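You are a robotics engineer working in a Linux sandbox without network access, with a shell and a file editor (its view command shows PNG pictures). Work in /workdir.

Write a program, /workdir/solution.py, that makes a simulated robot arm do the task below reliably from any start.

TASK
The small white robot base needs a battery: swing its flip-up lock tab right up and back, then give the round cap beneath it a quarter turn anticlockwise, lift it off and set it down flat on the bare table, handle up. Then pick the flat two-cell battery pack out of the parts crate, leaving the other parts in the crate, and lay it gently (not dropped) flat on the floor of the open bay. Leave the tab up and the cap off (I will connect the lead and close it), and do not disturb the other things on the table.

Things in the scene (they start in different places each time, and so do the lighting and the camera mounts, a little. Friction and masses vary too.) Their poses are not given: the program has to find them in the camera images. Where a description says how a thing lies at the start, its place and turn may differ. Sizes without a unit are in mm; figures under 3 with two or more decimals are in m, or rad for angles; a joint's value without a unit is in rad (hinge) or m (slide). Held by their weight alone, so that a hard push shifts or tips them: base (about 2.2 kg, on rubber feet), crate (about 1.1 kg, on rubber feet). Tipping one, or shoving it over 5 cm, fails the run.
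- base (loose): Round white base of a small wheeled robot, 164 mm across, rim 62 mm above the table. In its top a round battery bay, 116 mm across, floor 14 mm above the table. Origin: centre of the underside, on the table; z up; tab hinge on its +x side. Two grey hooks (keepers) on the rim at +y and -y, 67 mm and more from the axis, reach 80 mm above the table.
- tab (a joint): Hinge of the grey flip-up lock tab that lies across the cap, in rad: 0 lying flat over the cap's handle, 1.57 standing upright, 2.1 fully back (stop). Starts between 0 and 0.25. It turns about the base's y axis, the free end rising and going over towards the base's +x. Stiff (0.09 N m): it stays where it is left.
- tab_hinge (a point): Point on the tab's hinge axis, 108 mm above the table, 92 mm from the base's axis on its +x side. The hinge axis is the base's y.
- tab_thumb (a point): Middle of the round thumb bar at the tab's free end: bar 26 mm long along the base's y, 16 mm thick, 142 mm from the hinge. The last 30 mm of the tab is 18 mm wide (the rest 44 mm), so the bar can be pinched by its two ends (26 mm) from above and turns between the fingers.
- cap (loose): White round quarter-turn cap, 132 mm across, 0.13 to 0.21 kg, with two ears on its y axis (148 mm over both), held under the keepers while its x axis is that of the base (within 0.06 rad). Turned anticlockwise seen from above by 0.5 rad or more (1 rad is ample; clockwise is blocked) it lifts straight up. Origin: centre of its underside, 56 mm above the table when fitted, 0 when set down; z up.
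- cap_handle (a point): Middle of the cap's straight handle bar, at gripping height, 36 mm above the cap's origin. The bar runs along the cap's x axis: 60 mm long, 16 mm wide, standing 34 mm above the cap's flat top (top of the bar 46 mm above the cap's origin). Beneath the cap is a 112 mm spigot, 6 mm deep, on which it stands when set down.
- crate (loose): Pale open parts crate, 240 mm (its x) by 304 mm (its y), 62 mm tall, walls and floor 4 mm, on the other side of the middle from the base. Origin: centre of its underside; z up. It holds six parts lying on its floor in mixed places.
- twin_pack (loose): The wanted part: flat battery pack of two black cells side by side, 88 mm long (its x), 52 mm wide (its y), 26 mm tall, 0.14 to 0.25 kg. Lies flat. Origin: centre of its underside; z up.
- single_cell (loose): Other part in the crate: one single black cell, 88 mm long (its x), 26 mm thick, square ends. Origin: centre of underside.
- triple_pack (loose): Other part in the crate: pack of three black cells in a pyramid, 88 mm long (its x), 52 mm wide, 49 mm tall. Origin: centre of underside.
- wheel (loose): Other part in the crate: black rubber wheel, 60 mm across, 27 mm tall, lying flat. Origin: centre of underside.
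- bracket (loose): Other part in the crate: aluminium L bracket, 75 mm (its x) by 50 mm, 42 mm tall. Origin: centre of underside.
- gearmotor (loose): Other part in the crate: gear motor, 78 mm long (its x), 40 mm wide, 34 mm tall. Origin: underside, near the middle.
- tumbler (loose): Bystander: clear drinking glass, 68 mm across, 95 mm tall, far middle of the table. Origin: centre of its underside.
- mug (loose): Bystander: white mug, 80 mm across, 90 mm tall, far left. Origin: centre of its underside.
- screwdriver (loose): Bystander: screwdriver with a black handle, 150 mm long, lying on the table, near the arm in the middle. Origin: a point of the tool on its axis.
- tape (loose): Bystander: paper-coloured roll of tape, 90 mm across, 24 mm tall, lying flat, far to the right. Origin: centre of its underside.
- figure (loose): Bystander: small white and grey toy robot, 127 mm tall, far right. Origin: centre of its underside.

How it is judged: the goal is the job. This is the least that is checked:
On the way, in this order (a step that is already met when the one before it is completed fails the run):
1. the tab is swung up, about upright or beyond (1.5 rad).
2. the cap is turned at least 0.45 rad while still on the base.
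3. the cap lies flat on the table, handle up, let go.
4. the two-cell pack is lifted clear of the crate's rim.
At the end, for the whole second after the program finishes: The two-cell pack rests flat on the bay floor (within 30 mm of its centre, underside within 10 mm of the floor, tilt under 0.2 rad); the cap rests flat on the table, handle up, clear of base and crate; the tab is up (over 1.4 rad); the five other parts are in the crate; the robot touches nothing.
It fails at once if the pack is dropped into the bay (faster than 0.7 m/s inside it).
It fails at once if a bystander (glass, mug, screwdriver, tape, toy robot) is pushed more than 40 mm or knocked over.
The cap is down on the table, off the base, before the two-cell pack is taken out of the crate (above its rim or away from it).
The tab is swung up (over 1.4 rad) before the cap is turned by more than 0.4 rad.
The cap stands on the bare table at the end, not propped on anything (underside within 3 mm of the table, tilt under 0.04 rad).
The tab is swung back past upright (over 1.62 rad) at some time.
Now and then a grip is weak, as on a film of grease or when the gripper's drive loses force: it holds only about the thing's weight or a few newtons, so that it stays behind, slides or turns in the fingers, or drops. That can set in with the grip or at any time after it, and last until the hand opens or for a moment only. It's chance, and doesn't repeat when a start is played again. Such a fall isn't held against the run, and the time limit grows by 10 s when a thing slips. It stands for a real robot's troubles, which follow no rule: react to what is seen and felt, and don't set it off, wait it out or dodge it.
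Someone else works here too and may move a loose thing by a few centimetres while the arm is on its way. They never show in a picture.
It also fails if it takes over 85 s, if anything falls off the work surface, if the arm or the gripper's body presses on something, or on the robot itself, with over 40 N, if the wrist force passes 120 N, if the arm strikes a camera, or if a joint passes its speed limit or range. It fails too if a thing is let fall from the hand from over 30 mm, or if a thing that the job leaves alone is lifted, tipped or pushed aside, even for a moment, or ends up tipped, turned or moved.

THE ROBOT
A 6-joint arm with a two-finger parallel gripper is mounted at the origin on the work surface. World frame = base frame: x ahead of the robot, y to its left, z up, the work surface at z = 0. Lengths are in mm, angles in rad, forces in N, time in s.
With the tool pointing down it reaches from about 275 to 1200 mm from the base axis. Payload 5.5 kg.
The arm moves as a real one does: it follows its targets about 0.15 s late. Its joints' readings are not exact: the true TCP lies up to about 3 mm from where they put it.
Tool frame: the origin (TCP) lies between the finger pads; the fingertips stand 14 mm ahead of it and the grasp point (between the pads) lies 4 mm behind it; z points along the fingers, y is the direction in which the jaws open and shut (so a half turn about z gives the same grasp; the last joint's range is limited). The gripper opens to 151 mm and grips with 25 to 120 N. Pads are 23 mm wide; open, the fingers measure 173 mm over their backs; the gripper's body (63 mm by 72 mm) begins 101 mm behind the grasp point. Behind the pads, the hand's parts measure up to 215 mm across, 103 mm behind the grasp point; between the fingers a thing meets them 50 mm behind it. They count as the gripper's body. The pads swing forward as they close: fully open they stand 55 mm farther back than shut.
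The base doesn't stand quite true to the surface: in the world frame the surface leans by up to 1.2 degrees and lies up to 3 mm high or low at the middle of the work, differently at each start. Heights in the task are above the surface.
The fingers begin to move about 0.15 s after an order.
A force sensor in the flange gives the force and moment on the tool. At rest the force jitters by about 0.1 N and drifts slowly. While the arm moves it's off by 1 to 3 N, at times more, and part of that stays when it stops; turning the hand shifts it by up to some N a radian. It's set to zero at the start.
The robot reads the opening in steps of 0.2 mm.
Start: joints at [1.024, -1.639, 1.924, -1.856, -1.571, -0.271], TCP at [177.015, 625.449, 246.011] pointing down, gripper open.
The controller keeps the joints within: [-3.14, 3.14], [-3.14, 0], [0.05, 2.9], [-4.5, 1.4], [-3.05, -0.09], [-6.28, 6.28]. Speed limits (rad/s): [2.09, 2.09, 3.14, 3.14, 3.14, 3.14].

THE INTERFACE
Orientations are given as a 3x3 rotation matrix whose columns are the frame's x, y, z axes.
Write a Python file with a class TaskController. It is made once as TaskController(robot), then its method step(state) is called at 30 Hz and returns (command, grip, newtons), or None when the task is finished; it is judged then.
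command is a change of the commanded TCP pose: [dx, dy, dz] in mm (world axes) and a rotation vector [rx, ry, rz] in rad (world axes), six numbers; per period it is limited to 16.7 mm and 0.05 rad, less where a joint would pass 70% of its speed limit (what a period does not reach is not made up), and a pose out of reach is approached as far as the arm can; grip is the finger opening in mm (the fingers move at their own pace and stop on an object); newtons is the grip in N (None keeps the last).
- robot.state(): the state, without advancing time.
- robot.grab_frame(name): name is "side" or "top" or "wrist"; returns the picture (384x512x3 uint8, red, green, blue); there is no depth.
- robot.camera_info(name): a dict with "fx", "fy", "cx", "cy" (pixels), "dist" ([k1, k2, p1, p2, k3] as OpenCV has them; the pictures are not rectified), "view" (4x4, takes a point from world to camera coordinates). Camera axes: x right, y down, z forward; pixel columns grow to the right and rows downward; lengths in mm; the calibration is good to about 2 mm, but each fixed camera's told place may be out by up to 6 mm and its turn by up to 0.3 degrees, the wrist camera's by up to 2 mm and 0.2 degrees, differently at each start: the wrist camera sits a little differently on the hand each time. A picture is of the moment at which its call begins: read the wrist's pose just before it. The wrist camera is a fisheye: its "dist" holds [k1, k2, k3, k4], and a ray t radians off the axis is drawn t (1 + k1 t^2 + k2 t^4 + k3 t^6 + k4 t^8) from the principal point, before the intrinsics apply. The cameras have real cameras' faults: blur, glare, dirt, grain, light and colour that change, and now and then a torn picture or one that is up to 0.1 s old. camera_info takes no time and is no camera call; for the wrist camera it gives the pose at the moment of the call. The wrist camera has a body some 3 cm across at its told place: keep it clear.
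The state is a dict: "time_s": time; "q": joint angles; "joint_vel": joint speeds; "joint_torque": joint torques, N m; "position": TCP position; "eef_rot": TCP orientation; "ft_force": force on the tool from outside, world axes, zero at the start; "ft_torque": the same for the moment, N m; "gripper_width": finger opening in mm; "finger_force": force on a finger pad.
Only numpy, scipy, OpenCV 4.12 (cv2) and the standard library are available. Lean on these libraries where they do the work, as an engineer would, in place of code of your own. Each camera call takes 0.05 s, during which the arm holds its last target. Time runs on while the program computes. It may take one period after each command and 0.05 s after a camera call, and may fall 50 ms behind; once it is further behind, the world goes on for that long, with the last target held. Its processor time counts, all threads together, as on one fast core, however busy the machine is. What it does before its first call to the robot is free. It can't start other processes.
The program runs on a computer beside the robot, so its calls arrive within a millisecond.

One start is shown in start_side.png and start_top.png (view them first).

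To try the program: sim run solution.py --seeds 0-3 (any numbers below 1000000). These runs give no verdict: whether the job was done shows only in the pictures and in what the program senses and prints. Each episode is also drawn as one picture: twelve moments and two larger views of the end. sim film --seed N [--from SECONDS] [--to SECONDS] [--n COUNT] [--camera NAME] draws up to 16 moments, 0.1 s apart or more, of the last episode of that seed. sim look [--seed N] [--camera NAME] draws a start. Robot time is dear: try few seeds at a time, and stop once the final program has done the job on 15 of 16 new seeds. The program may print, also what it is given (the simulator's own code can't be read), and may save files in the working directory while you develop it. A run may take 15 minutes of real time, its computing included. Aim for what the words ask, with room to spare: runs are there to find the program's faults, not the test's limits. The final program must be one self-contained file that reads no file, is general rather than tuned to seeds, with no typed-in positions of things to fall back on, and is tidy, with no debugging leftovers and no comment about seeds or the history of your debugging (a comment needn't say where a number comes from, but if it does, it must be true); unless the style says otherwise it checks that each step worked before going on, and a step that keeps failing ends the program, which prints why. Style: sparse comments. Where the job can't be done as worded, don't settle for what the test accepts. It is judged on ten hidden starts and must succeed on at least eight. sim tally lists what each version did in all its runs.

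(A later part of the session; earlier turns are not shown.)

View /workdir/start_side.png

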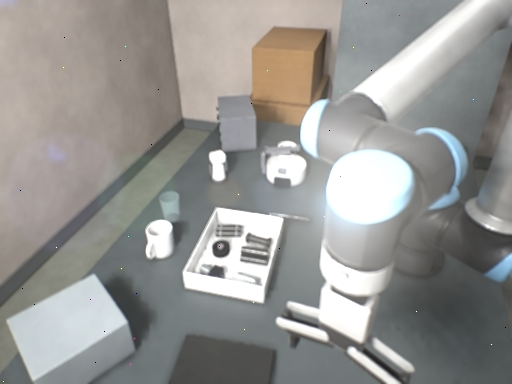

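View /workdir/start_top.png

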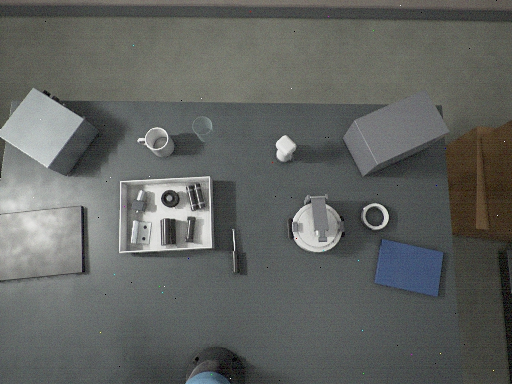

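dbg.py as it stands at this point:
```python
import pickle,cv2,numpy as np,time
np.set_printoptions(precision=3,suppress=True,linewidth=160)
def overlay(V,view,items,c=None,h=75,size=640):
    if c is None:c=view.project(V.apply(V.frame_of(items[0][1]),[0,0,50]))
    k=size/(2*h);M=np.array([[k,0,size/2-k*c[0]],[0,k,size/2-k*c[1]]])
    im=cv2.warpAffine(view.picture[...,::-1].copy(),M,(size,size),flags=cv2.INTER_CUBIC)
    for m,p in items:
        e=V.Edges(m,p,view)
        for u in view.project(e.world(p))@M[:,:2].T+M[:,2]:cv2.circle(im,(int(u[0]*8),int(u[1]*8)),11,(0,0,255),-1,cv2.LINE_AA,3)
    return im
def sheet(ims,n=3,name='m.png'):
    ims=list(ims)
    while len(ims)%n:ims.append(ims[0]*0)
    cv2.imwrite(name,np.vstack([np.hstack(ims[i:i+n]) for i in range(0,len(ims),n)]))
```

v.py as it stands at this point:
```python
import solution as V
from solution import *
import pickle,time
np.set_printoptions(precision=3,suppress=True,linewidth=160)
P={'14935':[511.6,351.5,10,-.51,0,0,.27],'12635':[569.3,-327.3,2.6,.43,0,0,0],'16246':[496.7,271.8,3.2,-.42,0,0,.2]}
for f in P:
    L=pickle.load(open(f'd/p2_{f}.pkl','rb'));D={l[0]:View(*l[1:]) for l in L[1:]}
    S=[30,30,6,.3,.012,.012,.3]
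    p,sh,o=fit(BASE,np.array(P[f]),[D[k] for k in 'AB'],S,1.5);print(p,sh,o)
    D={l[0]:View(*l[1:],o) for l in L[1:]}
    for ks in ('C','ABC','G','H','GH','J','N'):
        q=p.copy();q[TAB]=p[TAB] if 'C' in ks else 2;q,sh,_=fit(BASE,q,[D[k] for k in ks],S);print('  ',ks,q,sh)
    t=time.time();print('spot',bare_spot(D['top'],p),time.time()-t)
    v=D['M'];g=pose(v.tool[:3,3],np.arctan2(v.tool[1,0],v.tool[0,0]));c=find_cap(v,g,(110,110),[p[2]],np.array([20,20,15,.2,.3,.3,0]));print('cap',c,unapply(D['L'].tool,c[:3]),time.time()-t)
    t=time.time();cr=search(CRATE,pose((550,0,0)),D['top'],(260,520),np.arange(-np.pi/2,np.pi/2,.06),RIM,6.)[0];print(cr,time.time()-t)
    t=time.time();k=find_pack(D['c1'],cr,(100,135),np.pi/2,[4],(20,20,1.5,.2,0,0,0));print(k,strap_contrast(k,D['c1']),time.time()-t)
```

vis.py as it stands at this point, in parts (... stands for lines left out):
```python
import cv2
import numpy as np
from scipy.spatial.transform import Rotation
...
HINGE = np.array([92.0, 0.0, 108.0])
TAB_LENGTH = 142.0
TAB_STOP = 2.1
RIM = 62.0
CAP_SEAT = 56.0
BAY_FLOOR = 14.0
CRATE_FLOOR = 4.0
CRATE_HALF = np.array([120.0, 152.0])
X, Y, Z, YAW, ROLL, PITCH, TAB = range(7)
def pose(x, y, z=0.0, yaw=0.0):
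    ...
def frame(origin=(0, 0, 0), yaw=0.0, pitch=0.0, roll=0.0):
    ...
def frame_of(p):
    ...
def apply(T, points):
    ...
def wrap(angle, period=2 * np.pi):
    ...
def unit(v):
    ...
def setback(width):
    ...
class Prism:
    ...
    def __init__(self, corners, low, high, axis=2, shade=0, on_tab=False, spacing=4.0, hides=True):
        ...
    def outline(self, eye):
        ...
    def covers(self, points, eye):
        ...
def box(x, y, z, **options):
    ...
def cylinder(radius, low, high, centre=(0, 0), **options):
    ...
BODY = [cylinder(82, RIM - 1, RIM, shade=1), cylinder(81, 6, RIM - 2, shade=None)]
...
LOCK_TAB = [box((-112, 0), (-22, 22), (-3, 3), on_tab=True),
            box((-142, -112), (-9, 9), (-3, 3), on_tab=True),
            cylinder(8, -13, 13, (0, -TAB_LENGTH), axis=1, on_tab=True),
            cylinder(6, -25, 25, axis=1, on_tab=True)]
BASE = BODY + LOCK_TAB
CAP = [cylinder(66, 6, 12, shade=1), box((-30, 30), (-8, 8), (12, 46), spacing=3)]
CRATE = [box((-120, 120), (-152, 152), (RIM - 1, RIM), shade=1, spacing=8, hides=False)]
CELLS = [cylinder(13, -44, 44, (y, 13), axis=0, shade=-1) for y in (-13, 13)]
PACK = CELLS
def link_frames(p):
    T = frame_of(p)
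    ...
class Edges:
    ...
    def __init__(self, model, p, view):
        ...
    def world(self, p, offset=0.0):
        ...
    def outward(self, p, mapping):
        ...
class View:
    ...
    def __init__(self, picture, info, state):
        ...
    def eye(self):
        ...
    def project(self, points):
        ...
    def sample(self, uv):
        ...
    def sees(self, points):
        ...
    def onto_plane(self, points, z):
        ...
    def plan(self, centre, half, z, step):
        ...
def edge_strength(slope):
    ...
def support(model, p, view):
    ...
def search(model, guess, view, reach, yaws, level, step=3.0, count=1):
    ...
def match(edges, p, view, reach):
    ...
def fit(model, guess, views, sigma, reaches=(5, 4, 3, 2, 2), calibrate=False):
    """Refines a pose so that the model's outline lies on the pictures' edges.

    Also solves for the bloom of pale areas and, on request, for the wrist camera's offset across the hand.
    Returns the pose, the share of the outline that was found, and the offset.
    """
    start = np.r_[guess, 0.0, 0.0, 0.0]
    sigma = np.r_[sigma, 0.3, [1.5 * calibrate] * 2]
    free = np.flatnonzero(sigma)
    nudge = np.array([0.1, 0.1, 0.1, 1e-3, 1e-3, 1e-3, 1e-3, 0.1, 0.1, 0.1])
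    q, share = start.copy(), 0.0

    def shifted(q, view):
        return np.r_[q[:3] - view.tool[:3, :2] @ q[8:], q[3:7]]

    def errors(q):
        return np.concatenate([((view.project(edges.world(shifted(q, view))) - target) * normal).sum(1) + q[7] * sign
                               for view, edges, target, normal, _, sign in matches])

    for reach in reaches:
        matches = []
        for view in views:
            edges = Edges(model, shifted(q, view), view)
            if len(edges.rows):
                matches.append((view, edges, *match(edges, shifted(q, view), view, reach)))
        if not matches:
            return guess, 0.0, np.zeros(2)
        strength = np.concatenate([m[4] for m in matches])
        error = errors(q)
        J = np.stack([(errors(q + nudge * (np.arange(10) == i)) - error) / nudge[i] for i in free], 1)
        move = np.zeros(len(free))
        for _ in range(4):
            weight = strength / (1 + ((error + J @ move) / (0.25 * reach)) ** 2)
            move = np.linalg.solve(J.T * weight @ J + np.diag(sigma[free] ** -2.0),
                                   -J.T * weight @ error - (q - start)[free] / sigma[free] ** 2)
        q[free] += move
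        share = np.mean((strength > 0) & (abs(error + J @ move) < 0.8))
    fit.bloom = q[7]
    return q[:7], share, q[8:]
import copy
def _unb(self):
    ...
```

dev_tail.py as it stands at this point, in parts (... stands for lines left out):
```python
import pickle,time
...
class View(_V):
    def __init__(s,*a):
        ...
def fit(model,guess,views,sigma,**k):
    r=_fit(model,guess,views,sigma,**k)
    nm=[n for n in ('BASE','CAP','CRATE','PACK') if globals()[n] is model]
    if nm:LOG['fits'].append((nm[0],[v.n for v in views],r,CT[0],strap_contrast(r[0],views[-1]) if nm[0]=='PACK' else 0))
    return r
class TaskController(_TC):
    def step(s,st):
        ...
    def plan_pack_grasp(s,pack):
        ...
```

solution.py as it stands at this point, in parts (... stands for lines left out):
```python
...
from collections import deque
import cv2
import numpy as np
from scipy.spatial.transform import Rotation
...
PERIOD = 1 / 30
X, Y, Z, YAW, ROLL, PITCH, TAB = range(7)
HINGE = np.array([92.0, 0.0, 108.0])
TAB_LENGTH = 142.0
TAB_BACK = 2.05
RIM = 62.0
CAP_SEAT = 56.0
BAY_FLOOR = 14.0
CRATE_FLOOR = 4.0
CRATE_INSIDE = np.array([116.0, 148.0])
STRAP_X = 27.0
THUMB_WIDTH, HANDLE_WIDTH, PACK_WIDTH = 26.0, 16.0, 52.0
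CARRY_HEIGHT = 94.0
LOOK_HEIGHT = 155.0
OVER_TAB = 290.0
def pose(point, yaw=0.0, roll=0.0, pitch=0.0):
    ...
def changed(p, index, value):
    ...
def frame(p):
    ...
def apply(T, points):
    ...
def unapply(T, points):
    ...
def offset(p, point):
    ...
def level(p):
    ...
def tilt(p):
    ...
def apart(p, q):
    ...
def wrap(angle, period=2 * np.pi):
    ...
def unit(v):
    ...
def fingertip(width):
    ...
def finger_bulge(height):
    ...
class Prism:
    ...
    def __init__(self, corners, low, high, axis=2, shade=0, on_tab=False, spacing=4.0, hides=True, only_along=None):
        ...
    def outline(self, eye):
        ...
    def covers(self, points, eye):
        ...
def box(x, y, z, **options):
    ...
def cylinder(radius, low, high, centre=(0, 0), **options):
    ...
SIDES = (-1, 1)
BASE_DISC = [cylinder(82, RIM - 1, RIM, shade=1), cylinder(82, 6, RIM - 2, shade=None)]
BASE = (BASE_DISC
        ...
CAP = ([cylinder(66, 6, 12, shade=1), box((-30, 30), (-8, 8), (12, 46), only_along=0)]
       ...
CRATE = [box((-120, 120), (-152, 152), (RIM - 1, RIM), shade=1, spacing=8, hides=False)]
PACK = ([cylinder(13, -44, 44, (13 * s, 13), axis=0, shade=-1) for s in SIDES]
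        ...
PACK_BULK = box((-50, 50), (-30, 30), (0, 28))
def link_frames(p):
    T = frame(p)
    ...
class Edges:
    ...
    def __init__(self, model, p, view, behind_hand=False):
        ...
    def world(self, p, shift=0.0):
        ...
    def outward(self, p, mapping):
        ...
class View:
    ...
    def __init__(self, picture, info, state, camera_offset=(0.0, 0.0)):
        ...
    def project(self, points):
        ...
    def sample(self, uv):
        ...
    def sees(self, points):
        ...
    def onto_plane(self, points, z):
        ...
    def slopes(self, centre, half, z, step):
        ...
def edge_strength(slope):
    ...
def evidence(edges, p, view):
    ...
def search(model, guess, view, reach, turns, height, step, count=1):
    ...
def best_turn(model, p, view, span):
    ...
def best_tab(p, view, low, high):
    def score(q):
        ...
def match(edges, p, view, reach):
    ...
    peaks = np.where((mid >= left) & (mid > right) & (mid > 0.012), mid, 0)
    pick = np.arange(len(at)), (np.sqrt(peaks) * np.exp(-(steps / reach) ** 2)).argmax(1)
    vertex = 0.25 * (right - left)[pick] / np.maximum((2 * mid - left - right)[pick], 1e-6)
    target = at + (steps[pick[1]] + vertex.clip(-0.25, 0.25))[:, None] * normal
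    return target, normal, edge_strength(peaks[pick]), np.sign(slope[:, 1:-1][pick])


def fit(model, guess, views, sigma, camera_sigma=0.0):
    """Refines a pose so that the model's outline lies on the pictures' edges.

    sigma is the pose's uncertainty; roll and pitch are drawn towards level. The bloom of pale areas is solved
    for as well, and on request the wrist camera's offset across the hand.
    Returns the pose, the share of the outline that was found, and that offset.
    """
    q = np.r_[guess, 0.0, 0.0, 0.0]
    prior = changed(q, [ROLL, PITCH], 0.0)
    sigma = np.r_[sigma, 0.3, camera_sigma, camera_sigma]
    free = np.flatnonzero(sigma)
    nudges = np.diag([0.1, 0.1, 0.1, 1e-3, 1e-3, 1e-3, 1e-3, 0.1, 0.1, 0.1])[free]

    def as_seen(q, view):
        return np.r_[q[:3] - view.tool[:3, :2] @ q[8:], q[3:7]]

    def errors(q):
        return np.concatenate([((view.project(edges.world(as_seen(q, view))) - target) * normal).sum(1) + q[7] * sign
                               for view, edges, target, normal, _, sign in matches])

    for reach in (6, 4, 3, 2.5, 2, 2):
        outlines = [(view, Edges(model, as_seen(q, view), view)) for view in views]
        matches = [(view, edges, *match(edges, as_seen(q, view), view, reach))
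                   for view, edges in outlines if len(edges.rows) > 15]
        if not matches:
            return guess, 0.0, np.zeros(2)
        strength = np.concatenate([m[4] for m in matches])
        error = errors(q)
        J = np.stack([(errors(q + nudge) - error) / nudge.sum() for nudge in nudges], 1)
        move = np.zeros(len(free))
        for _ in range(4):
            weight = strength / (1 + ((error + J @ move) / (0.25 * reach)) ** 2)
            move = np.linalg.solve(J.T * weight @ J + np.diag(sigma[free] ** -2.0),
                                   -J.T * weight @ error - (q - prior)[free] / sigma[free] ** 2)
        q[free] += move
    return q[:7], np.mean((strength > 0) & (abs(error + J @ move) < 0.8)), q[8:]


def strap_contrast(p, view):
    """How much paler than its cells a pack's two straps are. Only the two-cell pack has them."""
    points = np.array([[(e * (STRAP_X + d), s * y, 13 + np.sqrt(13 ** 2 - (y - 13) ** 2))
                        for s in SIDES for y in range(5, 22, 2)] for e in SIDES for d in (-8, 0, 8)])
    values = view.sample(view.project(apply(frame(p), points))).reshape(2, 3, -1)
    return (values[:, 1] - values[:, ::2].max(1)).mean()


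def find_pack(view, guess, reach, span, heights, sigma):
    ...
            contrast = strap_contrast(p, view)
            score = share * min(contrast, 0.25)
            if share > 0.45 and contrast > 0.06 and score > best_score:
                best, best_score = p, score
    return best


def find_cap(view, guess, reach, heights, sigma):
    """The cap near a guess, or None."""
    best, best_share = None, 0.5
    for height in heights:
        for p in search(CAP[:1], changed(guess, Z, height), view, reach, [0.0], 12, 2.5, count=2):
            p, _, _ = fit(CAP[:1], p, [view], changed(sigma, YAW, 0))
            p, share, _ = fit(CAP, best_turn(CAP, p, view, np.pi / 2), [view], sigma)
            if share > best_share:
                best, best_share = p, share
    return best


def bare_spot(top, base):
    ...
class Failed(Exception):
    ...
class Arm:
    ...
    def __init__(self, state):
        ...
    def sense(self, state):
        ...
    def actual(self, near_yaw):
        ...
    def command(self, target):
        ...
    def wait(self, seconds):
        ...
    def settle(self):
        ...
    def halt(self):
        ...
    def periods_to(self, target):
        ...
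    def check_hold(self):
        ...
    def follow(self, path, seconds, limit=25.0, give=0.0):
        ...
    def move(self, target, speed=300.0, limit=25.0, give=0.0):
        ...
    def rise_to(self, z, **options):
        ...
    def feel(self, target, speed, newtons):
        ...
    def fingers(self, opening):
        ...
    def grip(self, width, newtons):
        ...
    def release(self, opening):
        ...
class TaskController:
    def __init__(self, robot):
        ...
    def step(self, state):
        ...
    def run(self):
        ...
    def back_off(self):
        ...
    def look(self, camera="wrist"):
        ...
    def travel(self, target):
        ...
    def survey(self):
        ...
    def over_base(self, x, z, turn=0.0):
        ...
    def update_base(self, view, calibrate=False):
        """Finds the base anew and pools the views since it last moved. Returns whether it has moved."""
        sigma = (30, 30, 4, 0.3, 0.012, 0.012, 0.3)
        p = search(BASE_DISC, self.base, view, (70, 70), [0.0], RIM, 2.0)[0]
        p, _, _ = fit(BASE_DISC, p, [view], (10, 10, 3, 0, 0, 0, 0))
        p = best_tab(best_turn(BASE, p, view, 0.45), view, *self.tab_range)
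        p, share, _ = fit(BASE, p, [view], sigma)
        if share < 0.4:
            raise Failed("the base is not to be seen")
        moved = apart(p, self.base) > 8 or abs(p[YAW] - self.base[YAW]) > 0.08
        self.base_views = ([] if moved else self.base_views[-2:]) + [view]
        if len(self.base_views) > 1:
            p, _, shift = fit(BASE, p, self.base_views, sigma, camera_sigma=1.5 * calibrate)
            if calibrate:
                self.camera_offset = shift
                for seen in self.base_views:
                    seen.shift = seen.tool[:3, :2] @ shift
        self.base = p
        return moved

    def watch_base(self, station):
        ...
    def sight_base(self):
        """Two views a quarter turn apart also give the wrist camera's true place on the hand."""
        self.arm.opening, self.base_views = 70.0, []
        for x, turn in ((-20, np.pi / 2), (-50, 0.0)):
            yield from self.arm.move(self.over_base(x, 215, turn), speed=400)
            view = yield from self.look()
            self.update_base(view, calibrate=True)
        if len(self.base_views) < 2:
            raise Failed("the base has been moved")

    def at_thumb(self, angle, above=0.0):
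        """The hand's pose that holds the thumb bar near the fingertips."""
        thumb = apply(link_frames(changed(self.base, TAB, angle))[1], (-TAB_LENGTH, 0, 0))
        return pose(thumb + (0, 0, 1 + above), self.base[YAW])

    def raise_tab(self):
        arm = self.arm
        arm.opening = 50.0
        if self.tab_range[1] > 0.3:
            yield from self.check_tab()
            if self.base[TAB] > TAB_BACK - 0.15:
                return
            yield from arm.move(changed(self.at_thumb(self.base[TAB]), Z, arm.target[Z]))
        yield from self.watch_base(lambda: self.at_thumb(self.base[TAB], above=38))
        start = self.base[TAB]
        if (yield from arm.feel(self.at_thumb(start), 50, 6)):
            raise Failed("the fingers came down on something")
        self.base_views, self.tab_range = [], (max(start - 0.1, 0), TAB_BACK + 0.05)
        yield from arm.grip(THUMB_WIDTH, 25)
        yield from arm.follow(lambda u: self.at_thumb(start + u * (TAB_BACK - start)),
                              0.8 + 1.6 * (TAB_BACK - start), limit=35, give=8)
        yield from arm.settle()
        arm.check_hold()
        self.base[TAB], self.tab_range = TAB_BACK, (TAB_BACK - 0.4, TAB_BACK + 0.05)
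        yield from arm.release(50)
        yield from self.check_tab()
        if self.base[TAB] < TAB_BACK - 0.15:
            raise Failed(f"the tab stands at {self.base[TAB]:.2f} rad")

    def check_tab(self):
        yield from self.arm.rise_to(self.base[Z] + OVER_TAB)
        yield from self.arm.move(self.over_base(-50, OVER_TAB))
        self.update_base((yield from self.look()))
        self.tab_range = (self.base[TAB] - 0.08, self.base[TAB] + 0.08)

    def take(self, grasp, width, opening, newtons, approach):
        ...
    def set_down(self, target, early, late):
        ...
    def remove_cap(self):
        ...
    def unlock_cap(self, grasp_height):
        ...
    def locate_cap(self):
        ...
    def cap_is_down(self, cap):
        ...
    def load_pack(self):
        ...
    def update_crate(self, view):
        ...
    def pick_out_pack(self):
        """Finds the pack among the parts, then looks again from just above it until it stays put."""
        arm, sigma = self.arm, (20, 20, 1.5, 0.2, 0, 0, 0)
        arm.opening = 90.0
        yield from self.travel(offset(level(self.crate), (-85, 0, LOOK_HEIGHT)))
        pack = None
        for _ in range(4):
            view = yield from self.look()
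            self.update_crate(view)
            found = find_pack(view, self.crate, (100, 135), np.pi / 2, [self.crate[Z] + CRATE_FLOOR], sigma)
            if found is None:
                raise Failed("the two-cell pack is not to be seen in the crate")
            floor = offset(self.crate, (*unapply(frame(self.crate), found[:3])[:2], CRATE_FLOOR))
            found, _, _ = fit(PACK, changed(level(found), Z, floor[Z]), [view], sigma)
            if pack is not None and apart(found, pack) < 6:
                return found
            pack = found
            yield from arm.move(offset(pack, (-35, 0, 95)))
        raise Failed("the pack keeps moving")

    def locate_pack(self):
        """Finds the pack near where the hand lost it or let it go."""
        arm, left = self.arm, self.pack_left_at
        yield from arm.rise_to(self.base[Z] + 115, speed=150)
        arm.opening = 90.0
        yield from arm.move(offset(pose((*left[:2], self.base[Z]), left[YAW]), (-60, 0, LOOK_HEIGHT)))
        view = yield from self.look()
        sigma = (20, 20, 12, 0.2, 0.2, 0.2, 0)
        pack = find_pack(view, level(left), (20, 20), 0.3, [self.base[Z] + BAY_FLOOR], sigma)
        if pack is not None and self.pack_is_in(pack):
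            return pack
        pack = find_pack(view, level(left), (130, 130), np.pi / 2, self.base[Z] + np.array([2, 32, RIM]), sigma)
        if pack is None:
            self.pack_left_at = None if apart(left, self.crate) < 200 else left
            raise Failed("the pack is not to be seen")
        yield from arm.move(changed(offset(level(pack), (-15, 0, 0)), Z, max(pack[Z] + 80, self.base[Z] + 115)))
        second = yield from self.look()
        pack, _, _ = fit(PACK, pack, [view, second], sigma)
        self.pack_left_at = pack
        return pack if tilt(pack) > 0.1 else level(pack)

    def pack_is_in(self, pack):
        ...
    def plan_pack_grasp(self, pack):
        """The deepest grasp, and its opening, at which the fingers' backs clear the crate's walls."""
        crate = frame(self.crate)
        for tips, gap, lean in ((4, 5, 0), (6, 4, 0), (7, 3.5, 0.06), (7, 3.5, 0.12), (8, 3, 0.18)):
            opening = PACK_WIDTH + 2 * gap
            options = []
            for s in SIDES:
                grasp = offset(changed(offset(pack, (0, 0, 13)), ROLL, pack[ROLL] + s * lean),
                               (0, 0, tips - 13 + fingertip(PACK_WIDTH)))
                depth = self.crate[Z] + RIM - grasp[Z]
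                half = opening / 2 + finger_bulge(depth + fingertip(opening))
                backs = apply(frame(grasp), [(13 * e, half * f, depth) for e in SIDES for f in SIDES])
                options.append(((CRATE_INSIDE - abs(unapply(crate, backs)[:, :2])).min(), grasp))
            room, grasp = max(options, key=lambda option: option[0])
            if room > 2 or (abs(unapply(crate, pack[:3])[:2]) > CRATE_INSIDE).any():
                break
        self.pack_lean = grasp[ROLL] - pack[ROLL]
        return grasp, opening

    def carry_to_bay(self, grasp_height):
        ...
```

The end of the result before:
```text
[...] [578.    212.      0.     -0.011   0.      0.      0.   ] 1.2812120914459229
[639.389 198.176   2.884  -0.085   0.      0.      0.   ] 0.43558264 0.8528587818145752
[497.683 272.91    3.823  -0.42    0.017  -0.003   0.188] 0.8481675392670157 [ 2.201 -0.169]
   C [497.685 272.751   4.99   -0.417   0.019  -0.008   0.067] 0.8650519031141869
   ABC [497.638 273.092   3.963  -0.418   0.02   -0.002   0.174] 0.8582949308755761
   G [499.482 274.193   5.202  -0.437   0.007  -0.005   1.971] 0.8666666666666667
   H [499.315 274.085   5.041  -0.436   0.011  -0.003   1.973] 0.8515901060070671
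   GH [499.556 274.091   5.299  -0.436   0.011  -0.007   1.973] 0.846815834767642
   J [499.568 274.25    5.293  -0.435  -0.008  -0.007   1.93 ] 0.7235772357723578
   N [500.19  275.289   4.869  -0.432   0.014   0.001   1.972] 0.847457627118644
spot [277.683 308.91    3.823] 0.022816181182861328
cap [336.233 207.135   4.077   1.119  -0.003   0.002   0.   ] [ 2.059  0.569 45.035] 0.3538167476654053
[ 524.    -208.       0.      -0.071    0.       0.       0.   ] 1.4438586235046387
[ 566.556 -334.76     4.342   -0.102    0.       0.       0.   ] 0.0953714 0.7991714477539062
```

```bash
cd /workdir; cat > dbg.py <<'E'
import pickle,cv2,numpy as np,time
import solution as V
np.set_printoptions(precision=3,suppress=True,linewidth=160)
def overlay(a,items,c=None,h=75,size=640,off=None):
    view=V.View(*a)
    if c is None:c=view.project(V.apply(V.frame(items[0][1]),[0,0,30]))
    k=size/(2*h);M=np.array([[k,0,size/2-k*c[0]],[0,k,size/2-k*c[1]]])
    im=cv2.warpAffine(a[0][...,::-1].copy(),M,(size,size),flags=cv2.INTER_CUBIC)
    for m,p in items:
        e=V.Edges(m,p,view)
        for u in view.project(e.world(p))@M[:,:2].T+M[:,2]:cv2.circle(im,(int(u[0]*8),int(u[1]*8)),9,(0,0,255),-1,cv2.LINE_AA,3)
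    return im
def sheet(ims,n=3,name='m.png'):
    ims=list(ims)
    while len(ims)%n:ims.append(ims[0]*0)
    cv2.imwrite(name,np.vstack([np.hstack(ims[i:i+n]) for i in range(0,len(ims),n)]))
E
cat > v.py <<'E'
from solution import *
from dbg import *
ims=[]
for f,c in (('16246',(520.5,-215,-.7,-.1)),('12635',(583,203,1,-.03)),('14935',(524,-126,5,.04))):
  L=pickle.load(open(f'd/p2_{f}.pkl','rb'));D={l[0]:l[1:] for l in L[1:]}
  for t in ('c1','c2'):
    v=View(*D[t]);ks=search(PACK,pose((c[0],c[1],c[2]+4)),v,(100,135),np.arange(-1.57,1.57,.1),18,2.5,4);it=[]
    for k in ks:
        k,sh,_=fit(PACK,k,[v],(20,20,1.5,.2,0,0,0));print(f,t,k,sh,strap_contrast(k,v));it.append((PACK,k))
    ims.append(overlay(D[t],it[:2],c=v.project(np.array([c[0],c[1],30])),h=100))
sheet(ims)
E
python3 v.py
```

View /workdir/m.png

```text
16246 c1 [ 564.432 -334.953    3.667   -0.103    0.       0.       0.   ] 0.8105263157894737 0.09655055
16246 c1 [ 452.859 -302.216    2.834    0.127    0.       0.       0.   ] 0.6842105263157895 -0.022640135
16246 c1 [ 550.722 -298.257    3.345    1.457    0.       0.       0.   ] 0.5416666666666666 0.1393748
16246 c1 [ 446.108 -221.237    3.401    0.084    0.       0.       0.   ] 0.46875 0.015410529
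16246 c2 [ 563.962 -334.002    2.723   -0.098    0.       0.       0.   ] 0.7708333333333334 0.083312
16246 c2 [ 567.077 -302.072    2.898   -0.106    0.       0.       0.   ] 0.75 0.12538749
16246 c2 [ 452.464 -300.953    3.004    0.124    0.       0.       0.   ] 0.5641025641025641 -0.0076074866
16246 c2 [ 560.489 -253.838    3.467    1.453    0.       0.       0.   ] 0.4583333333333333 -0.090915695
12635 c1 [637.478 200.275   3.78   -0.085   0.      0.      0.   ] 0.9791666666666666 0.43577665
12635 c1 [521.755 204.716   4.566   0.095   0.      0.      0.   ] 0.7083333333333334 -0.01723818
12635 c1 [583.498 204.418   4.798  -0.075   0.      0.      0.   ] 0.65625 0.11566594
12635 c1 [541.802 206.525   4.616   0.092   0.      0.      0.   ] 0.5729166666666666 0.024870183
12635 c2 [636.659 201.015   4.152  -0.08    0.      0.      0.   ] 0.9361702127659575 0.4678613
12635 c2 [583.12  205.49    4.73   -0.081   0.      0.      0.   ] 0.5957446808510638 0.0970062
12635 c2 [616.604 202.829   4.915  -0.083   0.      0.      0.   ] 0.7872340425531915 -0.018864142
12635 c2 [680.232 198.8     4.946  -0.038   0.      0.      0.   ] 0.6105263157894737 0.14782332
14935 c1 [ 580.023 -125.437    7.949    0.053    0.       0.       0.   ] 1.0 0.3445503
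14935 c1 [ 585.789 -214.559    8.422   -0.034    0.       0.       0.   ] 0.6210526315789474 -0.014433927
14935 c1 [ 568.127 -184.187    9.339    1.618    0.       0.       0.   ] 0.4166666666666667 0.093383245
14935 c1 [ 570.397 -236.704    9.018    1.622    0.       0.       0.   ] 0.3958333333333333 0.02186611
14935 c2 [ 579.49  -125.045    7.937    0.056    0.       0.       0.   ] 0.9893617021276596 0.46414682
14935 c2 [ 584.648 -213.594    8.523   -0.04     0.       0.       0.   ] 0.7291666666666666 -0.02114112
14935 c2 [ 564.884 -165.44     8.94    -1.507    0.       0.       0.   ] 0.4895833333333333 -0.042112842
14935 c2 [ 566.49  -187.056    9.114   -1.631    0.       0.       0.   ] 0.40625 0.24678299
```

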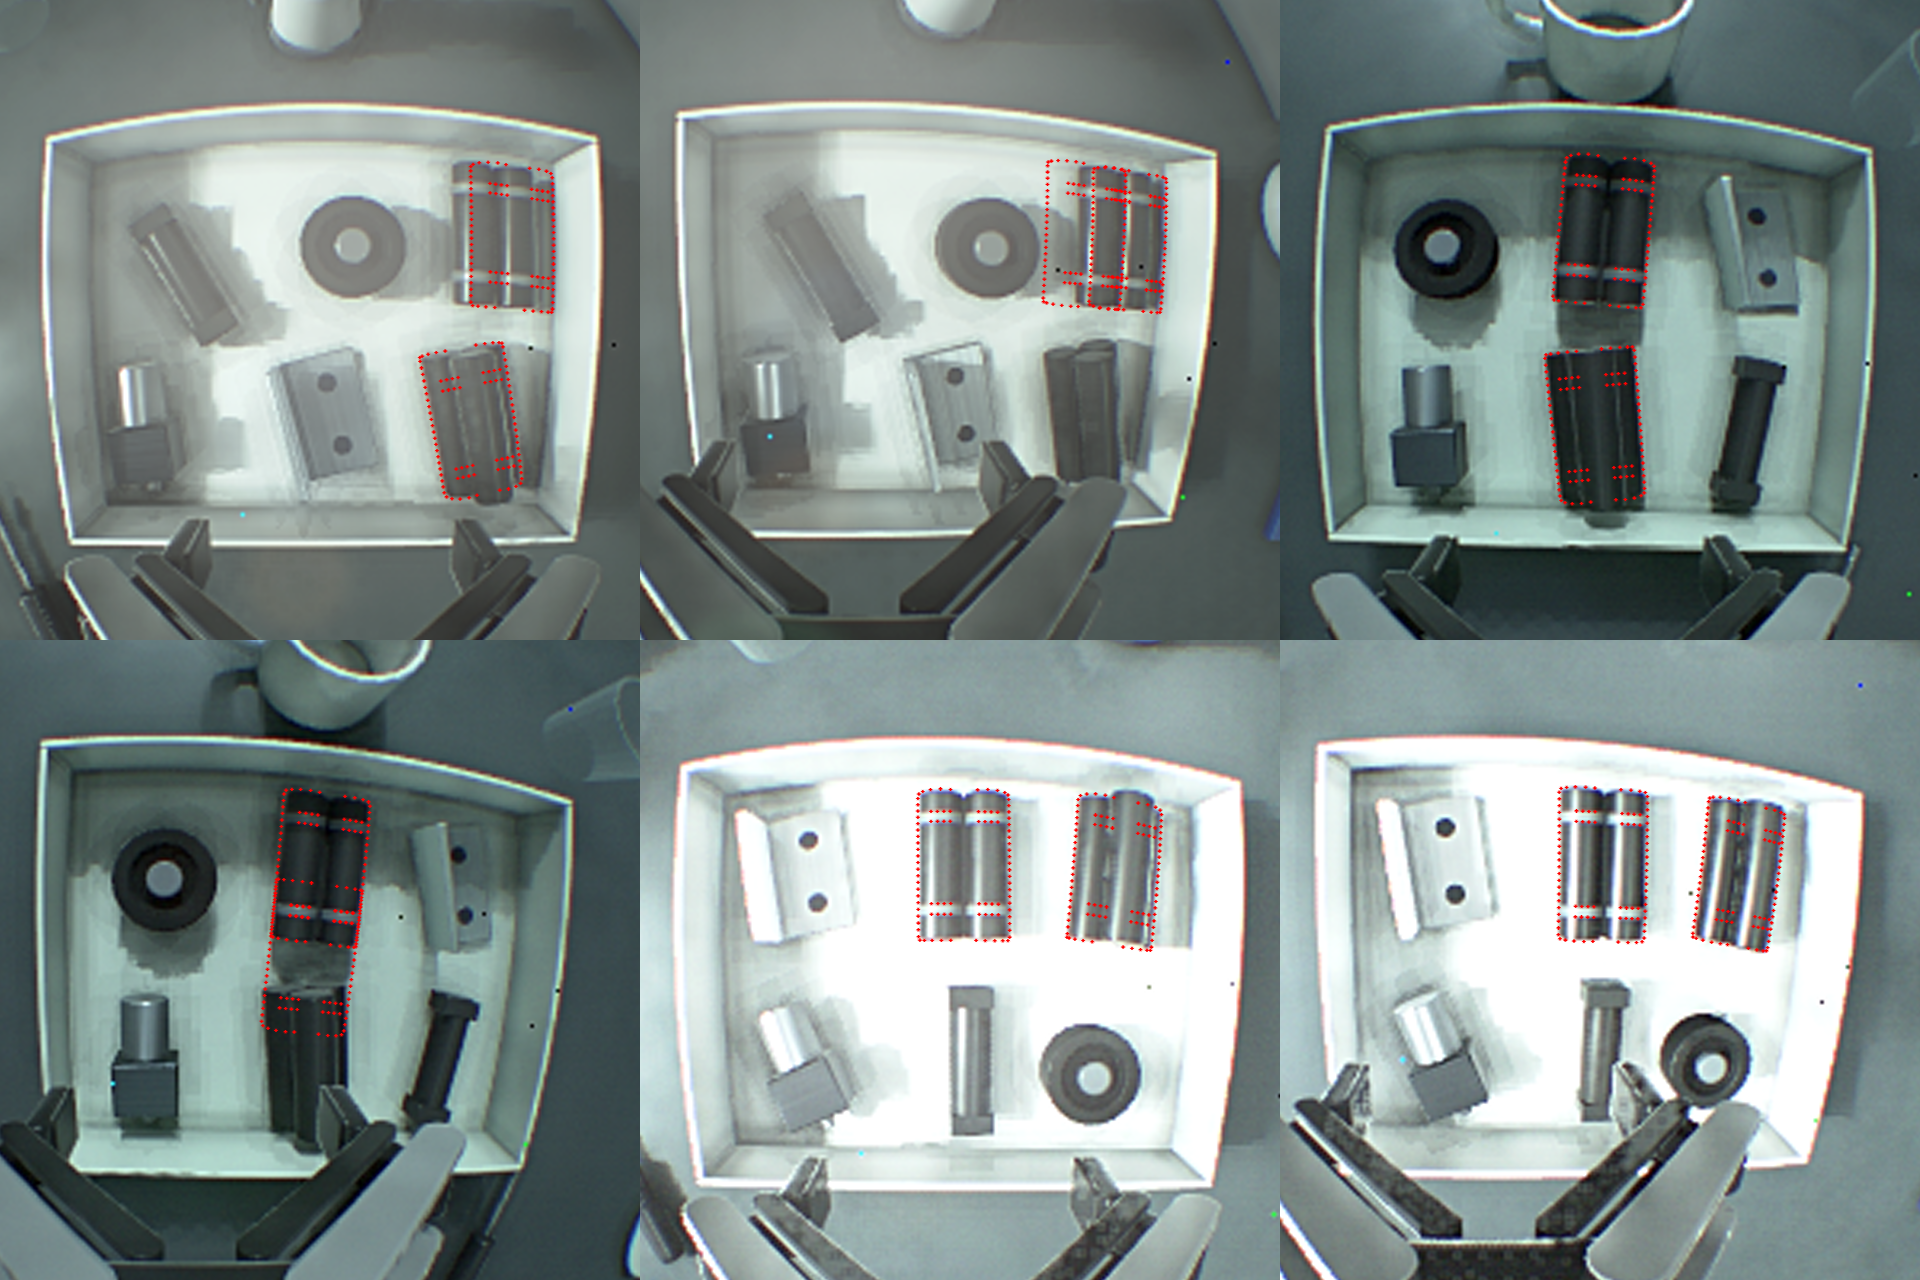

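```bash
cd /workdir; cat > ed.py <<'E'
import re
s=open('solution.py').read()
def between(a,b,new):
    global s
    i=s.index(a);j=s.index(b,i);s=s[:i]+new+s[j:]
def rep(a,b):
    global s
    assert s.count(a)==1,(a,s.count(a));s=s.replace(a,b)
E
cat > e1.py <<'E'
exec(open('ed.py').read())
between('def strap_contrast','def find_cap','''def strap_score(p, view, shifts=(0.0,)):
    """How fully two pale straps span a pack, and no further, for each sideways shift. Only the two-cell pack has them."""
    y = np.arange(-33.0, 34.0, 1.5)
    on_pack, beside = abs(y) < 25, abs(y) > 27
    z = 13 + np.sqrt((13 ** 2 - (abs(y) - 13) ** 2).clip(0))
    x = np.outer(SIDES, STRAP_X + np.array([-7, 0, 7]))
    points = np.stack(np.broadcast_arrays(x[..., None], y + np.reshape(shifts, (-1, 1, 1, 1)), z), -1)
    values = view.sample(view.project(apply(frame(p), points.reshape(-1, len(y), 3)))).reshape(points.shape[:-1])
    ridge = edge_strength((values[:, :, 1] - values[:, :, ::2].max(2)).clip(0))
    return (ridge[..., on_pack].mean(2) - 0.4 * ridge[..., beside].mean(2)).min(1)


def fit_pack(p, views, sigma):
    """Shadows and highlights mimic the pack's long sides, so the straps settle its sideways place."""
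    shifts = np.arange(-36.0, 37.0)
    p, _, _ = fit(PACK, p, views, sigma)
    p = offset(p, (0, shifts[sum(strap_score(p, view, shifts) for view in views).argmax()], 0))
    p, share, _ = fit(PACK, p, views, sigma, reaches=(2, 2, 1.5))
    return p, share, strap_score(p, views[-1])[0]


def find_pack(view, guess, reach, span, heights, sigma):
    """The two-cell pack near a guess, or None."""
    best, best_score = None, 0.2
    for height in heights:
        for p in search(PACK, changed(guess, Z, height), view, reach, np.arange(-span, span, 0.1), 18, 2.5, count=4):
            p, share, straps = fit_pack(p, [view], sigma)
            if share * straps > best_score:
                best, best_score = p, share * straps
    return best


''')
rep("camera_sigma=0.0):\n","camera_sigma=0.0, reaches=(6, 4, 3, 2.5, 2, 2)):\n")
rep("for reach in (6, 4, 3, 2.5, 2, 2):","for reach in reaches:")
rep("found, _, _ = fit(PACK, changed(level(found), Z, floor[Z]), [view], sigma)","found, _, _ = fit(PACK, changed(level(found), Z, floor[Z]), [view], sigma, reaches=(2, 1.5))")
rep("pack, _, _ = fit(PACK, pack, [view, second], sigma)","pack, _, _ = fit_pack(pack, [view, second], sigma)")
rep("        self.pack_lean = grasp[ROLL] - pack[ROLL]\n","")
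rep("sigma = (30, 30, 4, 0.3, 0.012, 0.012, 0.3)","sigma = (30, 30, 4, 0.3, 0.012, 0.012, np.ptp(self.tab_range) / 4)")
between("        for x, turn in ((-20","    def at_thumb",'''        side = np.sign(self.base[Y])
        for x, y, turn in ((0, -200 * side, side * np.pi / 2), (-50, 0, 0.0)):
            station = pose(apply(frame(self.base), (x, y, 215)), self.base[YAW] + turn)
            yield from self.arm.move(station, speed=420)
            self.update_base((yield from self.look()), calibrate=True)
        if len(self.base_views) < 2:
            raise Failed("the base has been moved")
        self.tab_range = (self.base[TAB], self.base[TAB] + 0.02)

''')
rep("if self.tab_range[1] > 0.3:","if self.tab_range[1] > 0.5:")
rep("self.tab_range = (self.base[TAB] - 0.08, self.base[TAB] + 0.08)","self.tab_range = (self.base[TAB] - 0.04, self.base[TAB] + 0.04)")
rep("self.tab_range = (self.base[TAB], self.base[TAB] + 0.02)","self.tab_range = (self.base[TAB] - 0.04, self.base[TAB] + 0.04)")
open('solution.py','w').write(s)
E
python3 e1.py; sed -i 's/strap_contrast(r\[0\],views\[-1\])/strap_score(r[0],views[-1])[0]/' dev_tail.py
sed -i 's/k,sh,_=fit(PACK,k,\[v\],(20,20,1.5,.2,0,0,0));print(f,t,k,sh,strap_contrast(k,v))/k,sh,ss=fit_pack(k,[v],(20,20,1.5,.2,0,0,0));print(f,t,k,round(sh,2),round(ss,2),strap_score(k,v,[-12,-8,-4,0,4,8,12]).round(2) if sh*ss>.2 else "")/' v.py; python3 v.py
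```

```text
16246 c1 [ 565.58  -323.063    3.022   -0.086    0.       0.       0.   ] 0.95 0.81 [0.41 0.46 0.65 0.81 0.73 0.59 0.52]
16246 c1 [ 452.504 -314.132    2.898    0.107    0.       0.       0.   ] 0.44 0.03 
16246 c1 [ 550.627 -298.206    3.329    1.459    0.       0.       0.   ] 0.54 0.32 
16246 c1 [ 445.688 -213.458    3.468    0.105    0.       0.       0.   ] 0.46 0.03 
16246 c2 [ 565.178 -323.633    2.237   -0.088    0.       0.       0.   ] 0.77 0.75 [0.38 0.36 0.55 0.75 0.74 0.63 0.56]
16246 c2 [ 565.178 -323.575    2.39    -0.088    0.       0.       0.   ] 0.76 0.75 [0.38 0.36 0.55 0.75 0.74 0.63 0.56]
16246 c2 [ 449.605 -288.138    2.926    0.12     0.       0.       0.   ] 0.57 -0.0 
16246 c2 [ 544.945 -251.53     3.49     1.426    0.       0.       0.   ] 0.26 0.03 
12635 c1 [637.642 200.253   2.868  -0.084   0.      0.      0.   ] 0.99 0.84 [0.51 0.58 0.77 0.84 0.73 0.55 0.53]
12635 c1 [522.555 185.621   4.599   0.104   0.      0.      0.   ] 0.34 0.0 
12635 c1 [582.243 190.696   4.765  -0.075   0.      0.      0.   ] 0.52 0.01 
12635 c1 [543.791 177.497   4.673   0.087   0.      0.      0.   ] 0.2 0.06 
12635 c2 [636.697 200.969   3.561  -0.078   0.      0.      0.   ] 0.91 0.89 [0.45 0.55 0.74 0.89 0.76 0.62 0.55]
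12635 c2 [581.532 185.878   4.776  -0.08    0.      0.      0.   ] 0.38 0.01 
12635 c2 [618.014 215.436   4.738  -0.069   0.      0.      0.   ] 0.49 0.02 
12635 c2 [680.881 204.792   4.985   0.001   0.      0.      0.   ] 0.43 0.05 
14935 c1 [ 580.151 -125.486    7.169    0.053    0.       0.       0.   ] 1.0 0.83 [0.49 0.53 0.67 0.83 0.78 0.59 0.47]
14935 c1 [ 588.212 -207.944    8.354   -0.028    0.       0.       0.   ] 0.34 0.06 
14935 c1 [ 543.327 -185.139    9.414    1.609    0.       0.       0.   ] 0.17 0.0 
14935 c1 [ 532.61  -238.063    8.967    1.599    0.       0.       0.   ] 0.12 0.0 
14935 c2 [ 579.489 -125.282    7.15     0.056    0.       0.       0.   ] 0.98 0.82 [0.49 0.48 0.63 0.82 0.81 0.61 0.51]
14935 c2 [ 586.409 -191.392    8.479   -0.055    0.       0.       0.   ] 0.43 0.04 
14935 c2 [ 531.339 -166.948    9.023   -1.535    0.       0.       0.   ] 0.22 0.02 
14935 c2 [ 532.799 -184.705    9.24    -1.636    0.       0.       0.   ] 0.18 0.01
```

```bash
cd /workdir; sed -i 's/best, best_score = None, 0.2/best, best_score = None, 0.27/' solution.py; cat solution.py dev_tail.py > dev.py; sim run dev.py --seeds 0-3
cat > fits.py <<'E'
import sys,pickle,numpy as np
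np.set_printoptions(precision=2,suppress=True,linewidth=170)
for f in sys.argv[1:]:
    L=pickle.load(open(f'd/r_{f}.pkl','rb'));print(f);F=L['fits']
    best={}
    for n,vs,r,t,ss in F:
        k=(n,vs[-1])
        if n in('BASE','CRATE') and vs[-1]>0 or k not in best or r[1]*(ss or 1)>=best[k][2][1]*(best[k][4] or 1):best[k]=(n,vs,r,t,ss)
    for n,vs,r,t,ss in best.values():print('  %5.1f'%t,n,vs,r[0],round(r[1],2),round(ss,2) or '')
E
```

```text
seed 0: ran (45.45 s, 1.93 s of it while the program computed)
  peaks (forces smoothed over 0.04 s; joint_speed as a share of its limit): {'wrist_N': 25.41, 'joint_speed': 0.52}
  printed:
    id 14935
    pack in crate [57.06 -2.09  2.8 ] 0.02 grasp [ 0.    0.   13.66  0.    0.    0.    0.  ] 62.0
    Done: the pack lies in the bay, the tab is up and the cap is on the table.
    cam [ 2.71 -0.61]
seed 1: ran (45.66 s, 0.99 s of it while the program computed)
  peaks (forces smoothed over 0.04 s; joint_speed as a share of its limit): {'wrist_N': 11.95, 'joint_speed': 0.61}
  printed:
    id 12635
    pack in crate [55.39 -3.39  3.28] -0.06 grasp [ 0.    0.   13.66  0.    0.    0.    0.  ] 62.0
    Done: the pack lies in the bay, the tab is up and the cap is on the table.
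    cam [1.92 1.  ]
seed 2: ran (57.9 s, 3.2 s of it while the program computed)
  peaks (forces smoothed over 0.04 s; joint_speed as a share of its limit): {'wrist_N': 20.1, 'joint_speed': 0.54}
  printed:
    id 16246
    pack in crate [  58.15 -102.17    2.73] 0.01 grasp [ 0.07  0.83 17.58  0.   -0.18  0.    0.  ] 58.0
    44.9 s, putting the pack in: the pack does not lie flat in the bay
    pack in crate [-72.93 490.13  14.24] -0.36 grasp [-0.37 -3.9  13.08  0.    0.    0.    0.  ] 62.0
    49.5 s, putting the pack in: the fingers came down on something
    pack in crate [-72.81 489.85  14.28] -0.35 grasp [-0.32 -3.56 13.18  0.    0.    0.    0.  ] 62.0
    54.5 s, putting the pack in: the fingers came down on something
    Done: the pack lies in the bay, the tab is up and the cap is on the table.
    cam [ 3.61 -1.37]
seed 3: ran (45.68 s, 0.98 s of it while the program computed)
  peaks (forces smoothed over 0.04 s; joint_speed as a share of its limit): {'wrist_N': 11.29, 'joint_speed': 0.7}
  printed:
    id 14006
    pack in crate [55.16 -3.68  2.81] 0.08 grasp [ 0.    0.   13.66  0.    0.    0.    0.  ] 62.0
    Done: the pack lies in the bay, the tab is up and the cap is on the table.
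    cam [ 0.91 -0.39]
seed 0 drawn, picture: /workdir/pics/film_11_0.png
seed 1 drawn, picture: /workdir/pics/film_11_1.png
seed 2 drawn, picture: /workdir/pics/film_11_2.png
seed 3 drawn, picture: /workdir/pics/film_11_3.png
4 run
```

```bash
cd /workdir; python3 fits.py 14935 12635 16246 14006
```

View /workdir/pics/film_11_2.png

```text
14935
    0.1 CRATE [0] [ 527.45 -123.26    0.      0.04    0.      0.      0.  ] 1.0 
    0.1 BASE [0] [517.89 357.22   0.    -0.48   0.     0.     0.21] 0.78 
    3.2 BASE [1] [512.25 349.55   7.66  -0.5    0.     0.01   0.22] 0.68 
    5.5 BASE [1, 2] [513.3  352.87  10.19  -0.5    0.02   0.     0.19] 0.74 
    6.3 BASE [1, 2, 3] [513.31 353.18   9.57  -0.49   0.02   0.01   2.05] 0.78 
   14.1 BASE [4] [514.39 353.44  12.82  -0.51   0.01   0.     2.02] 0.84 
   15.2 BASE [4, 5] [514.04 353.25  10.91  -0.5    0.01   0.     2.02] 0.8 
   26.1 CAP [6] [294.45 318.88  10.31   1.07   0.    -0.01   0.  ] 0.86 
   28.2 CRATE [7] [ 525.35 -124.96    6.      0.04    0.01   -0.      0.  ] 1.0 
   28.2 PACK [7] [ 582.43 -124.4     8.16    0.05    0.01   -0.      0.  ] 1.0 0.85
   29.6 CRATE [8] [ 525.34 -123.74    6.03    0.04   -0.     -0.      0.  ] 0.99 
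   29.6 PACK [8] [ 582.4  -123.64    8.63    0.05   -0.     -0.      0.  ] 0.95 0.85
   36.1 BASE [9] [514.08 352.74   9.61  -0.51   0.01   0.     1.99] 0.67 
   37.1 BASE [9, 10] [514.43 352.84   9.9   -0.51   0.01  -0.     2.04] 0.71 
   42.4 PACK [11] [514.83 357.74  18.28  -0.51   0.27   0.05   0.  ] 0.89 0.81
   44.0 PACK [11, 12] [513.26 356.78  20.82  -0.51   0.13   0.08   0.  ] 0.83 0.82
12635
    0.1 CRATE [0] [576.72 212.8    0.    -0.02   0.     0.     0.  ] 1.0 
    0.1 BASE [0] [ 562.94 -313.8     0.      0.44    0.      0.      0.06] 0.89 
    3.9 BASE [1] [ 568.38 -323.88    1.4     0.43    0.      0.01    0.02] 0.78 
    6.1 BASE [1, 2] [ 568.17 -326.08    2.3     0.44    0.      0.01    0.01] 0.84 
    7.2 BASE [1, 2, 3] [ 568.08 -326.23    2.21    0.44    0.      0.01    2.05] 0.85 
   15.3 BASE [4] [ 568.59 -326.1     2.72    0.44   -0.      0.01    2.01] 0.89 
   16.5 BASE [4, 5] [ 567.84 -326.06    1.51    0.43   -0.      0.01    2.  ] 0.91 
   27.2 CAP [6] [ 399.6  -123.17    3.97    2.03    0.02    0.01    0.  ] 0.98 
   30.0 CRATE [7] [583.33 204.26   0.91  -0.03   0.     0.01   0.  ] 1.0 
   30.0 PACK [7] [639.4  199.5    3.07  -0.09   0.     0.01   0.  ] 0.98 0.86
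   31.4 CRATE [8] [583.78 204.84   0.53  -0.03   0.     0.     0.  ] 1.0 
   31.4 PACK [8] [638.83 199.91   2.94  -0.09   0.     0.     0.  ] 0.97 0.87
   38.0 BASE [9] [ 567.44 -326.28   -0.06    0.43   -0.      0.01    1.98] 0.75 
   39.0 BASE [9, 10] [ 567.65 -325.99    0.74    0.43   -0.      0.01    2.01] 0.8 
   44.2 PACK [11] [ 565.99 -325.19   11.3     0.43    0.11    0.06    0.  ] 0.94 0.91
16246
    0.1 CRATE [0] [ 525.7  -212.37    0.     -0.09    0.      0.      0.  ] 1.0 
    0.1 BASE [0] [503.07 275.95   0.    -0.42   0.     0.     0.12] 0.85 
    3.2 BASE [1] [499.12 268.67   4.24  -0.43   0.    -0.     0.14] 0.76 
    5.5 BASE [1, 2] [499.58 273.25   4.36  -0.42   0.02  -0.     0.15] 0.83 
    6.4 BASE [1, 2, 3] [499.58 273.44   4.46  -0.42   0.02  -0.     2.05] 0.85 
   14.4 BASE [4] [500.35 274.8    5.69  -0.44   0.01   0.     2.02] 0.81 
   15.6 BASE [4, 5] [500.4  274.72   5.94  -0.44   0.01  -0.     2.02] 0.83 
   26.4 CAP [6] [277.34 308.49   5.49   1.12  -0.01  -0.     0.  ] 0.88 
   28.9 CRATE [7] [ 522.44 -214.3    -0.64   -0.1     0.01   -0.      0.  ] 0.99 
   28.9 PACK [7] [ 569.52 -322.07    2.33   -0.09    0.01   -0.      0.  ] 0.97 0.76
   30.4 CRATE [8] [ 523.06 -213.08    0.81   -0.1     0.     -0.      0.  ] 0.92 
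   30.4 PACK [8] [ 570.63 -321.03    3.21   -0.09    0.     -0.      0.  ] 0.95 0.86
   37.3 BASE [9] [500.76 275.42   4.43  -0.45   0.01  -0.     2.02] 0.74 
   38.3 BASE [9, 10] [500.79 275.52   4.58  -0.44   0.01  -0.     2.03] 0.74 
   43.0 PACK [11] [506.43 278.71  31.3   -0.44   0.01  -0.12   0.  ] 0.82 0.79
   44.9 PACK [11, 12] [500.83 282.16  18.33  -0.45   0.32   0.1    0.  ] 0.81 0.76
   46.3 PACK [13] [501.58 279.74  14.99  -0.45   0.18   0.02   0.  ] 0.81 0.83
   47.9 PACK [13, 14] [499.68 281.98  15.24  -0.46   0.28   0.11   0.  ] 0.81 0.73
   51.4 PACK [15] [505.04 278.45  28.09  -0.45  -0.06  -0.1    0.  ] 0.83 0.79
   52.9 PACK [15, 16] [499.69 281.6   15.1   -0.45   0.25   0.1    0.  ] 0.8 0.78
   56.5 PACK [17] [503.9  279.43  23.9   -0.46  -0.03  -0.05   0.  ] 0.79 0.78
14006
    0.1 CRATE [0] [535.69 168.45   0.    -0.07   0.     0.     0.  ] 1.0 
    0.1 BASE [0] [ 535.1  -327.83    0.      0.08    0.      0.      0.09] 0.79 
    4.1 BASE [1] [ 537.2  -324.07   -3.16    0.06    0.     -0.02    0.06] 0.75 
    6.4 BASE [1, 2] [ 537.89 -325.14   -3.58    0.07    0.     -0.02    0.05] 0.79 
    7.4 BASE [1, 2, 3] [ 538.   -325.07   -2.96    0.07    0.01   -0.02    2.05] 0.78 
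   15.5 BASE [4] [ 537.64 -324.94   -4.21    0.07   -0.     -0.01    1.99] 0.79 
   16.7 BASE [4, 5] [ 537.97 -324.73   -3.29    0.06   -0.     -0.02    2.01] 0.78 
   27.7 CAP [6] [ 325.47 -272.68   -6.41    1.65   -0.01    0.03    0.  ] 1.0 
   30.2 CRATE [7] [538.56 173.03   0.93  -0.08   0.01  -0.01   0.  ] 1.0 
   30.2 PACK [7] [592.64 165.21   4.99  -0.     0.     0.     0.  ] 0.96 0.9
   31.6 CRATE [8] [537.46 173.69   1.96  -0.08   0.    -0.01   0.  ] 1.0 
   31.6 PACK [8] [591.96 165.82   3.81   0.     0.    -0.01   0.  ] 1.0 0.9
   37.8 BASE [9] [ 537.39 -325.1    -2.49    0.06   -0.     -0.01    1.96] 0.71 
   38.8 BASE [9, 10] [ 537.68 -324.96   -2.05    0.06   -0.     -0.03    2.  ] 0.71 
   44.2 PACK [11] [ 535.19 -328.18    5.07    0.07    0.16    0.04    0.  ] 0.86 0.91
```

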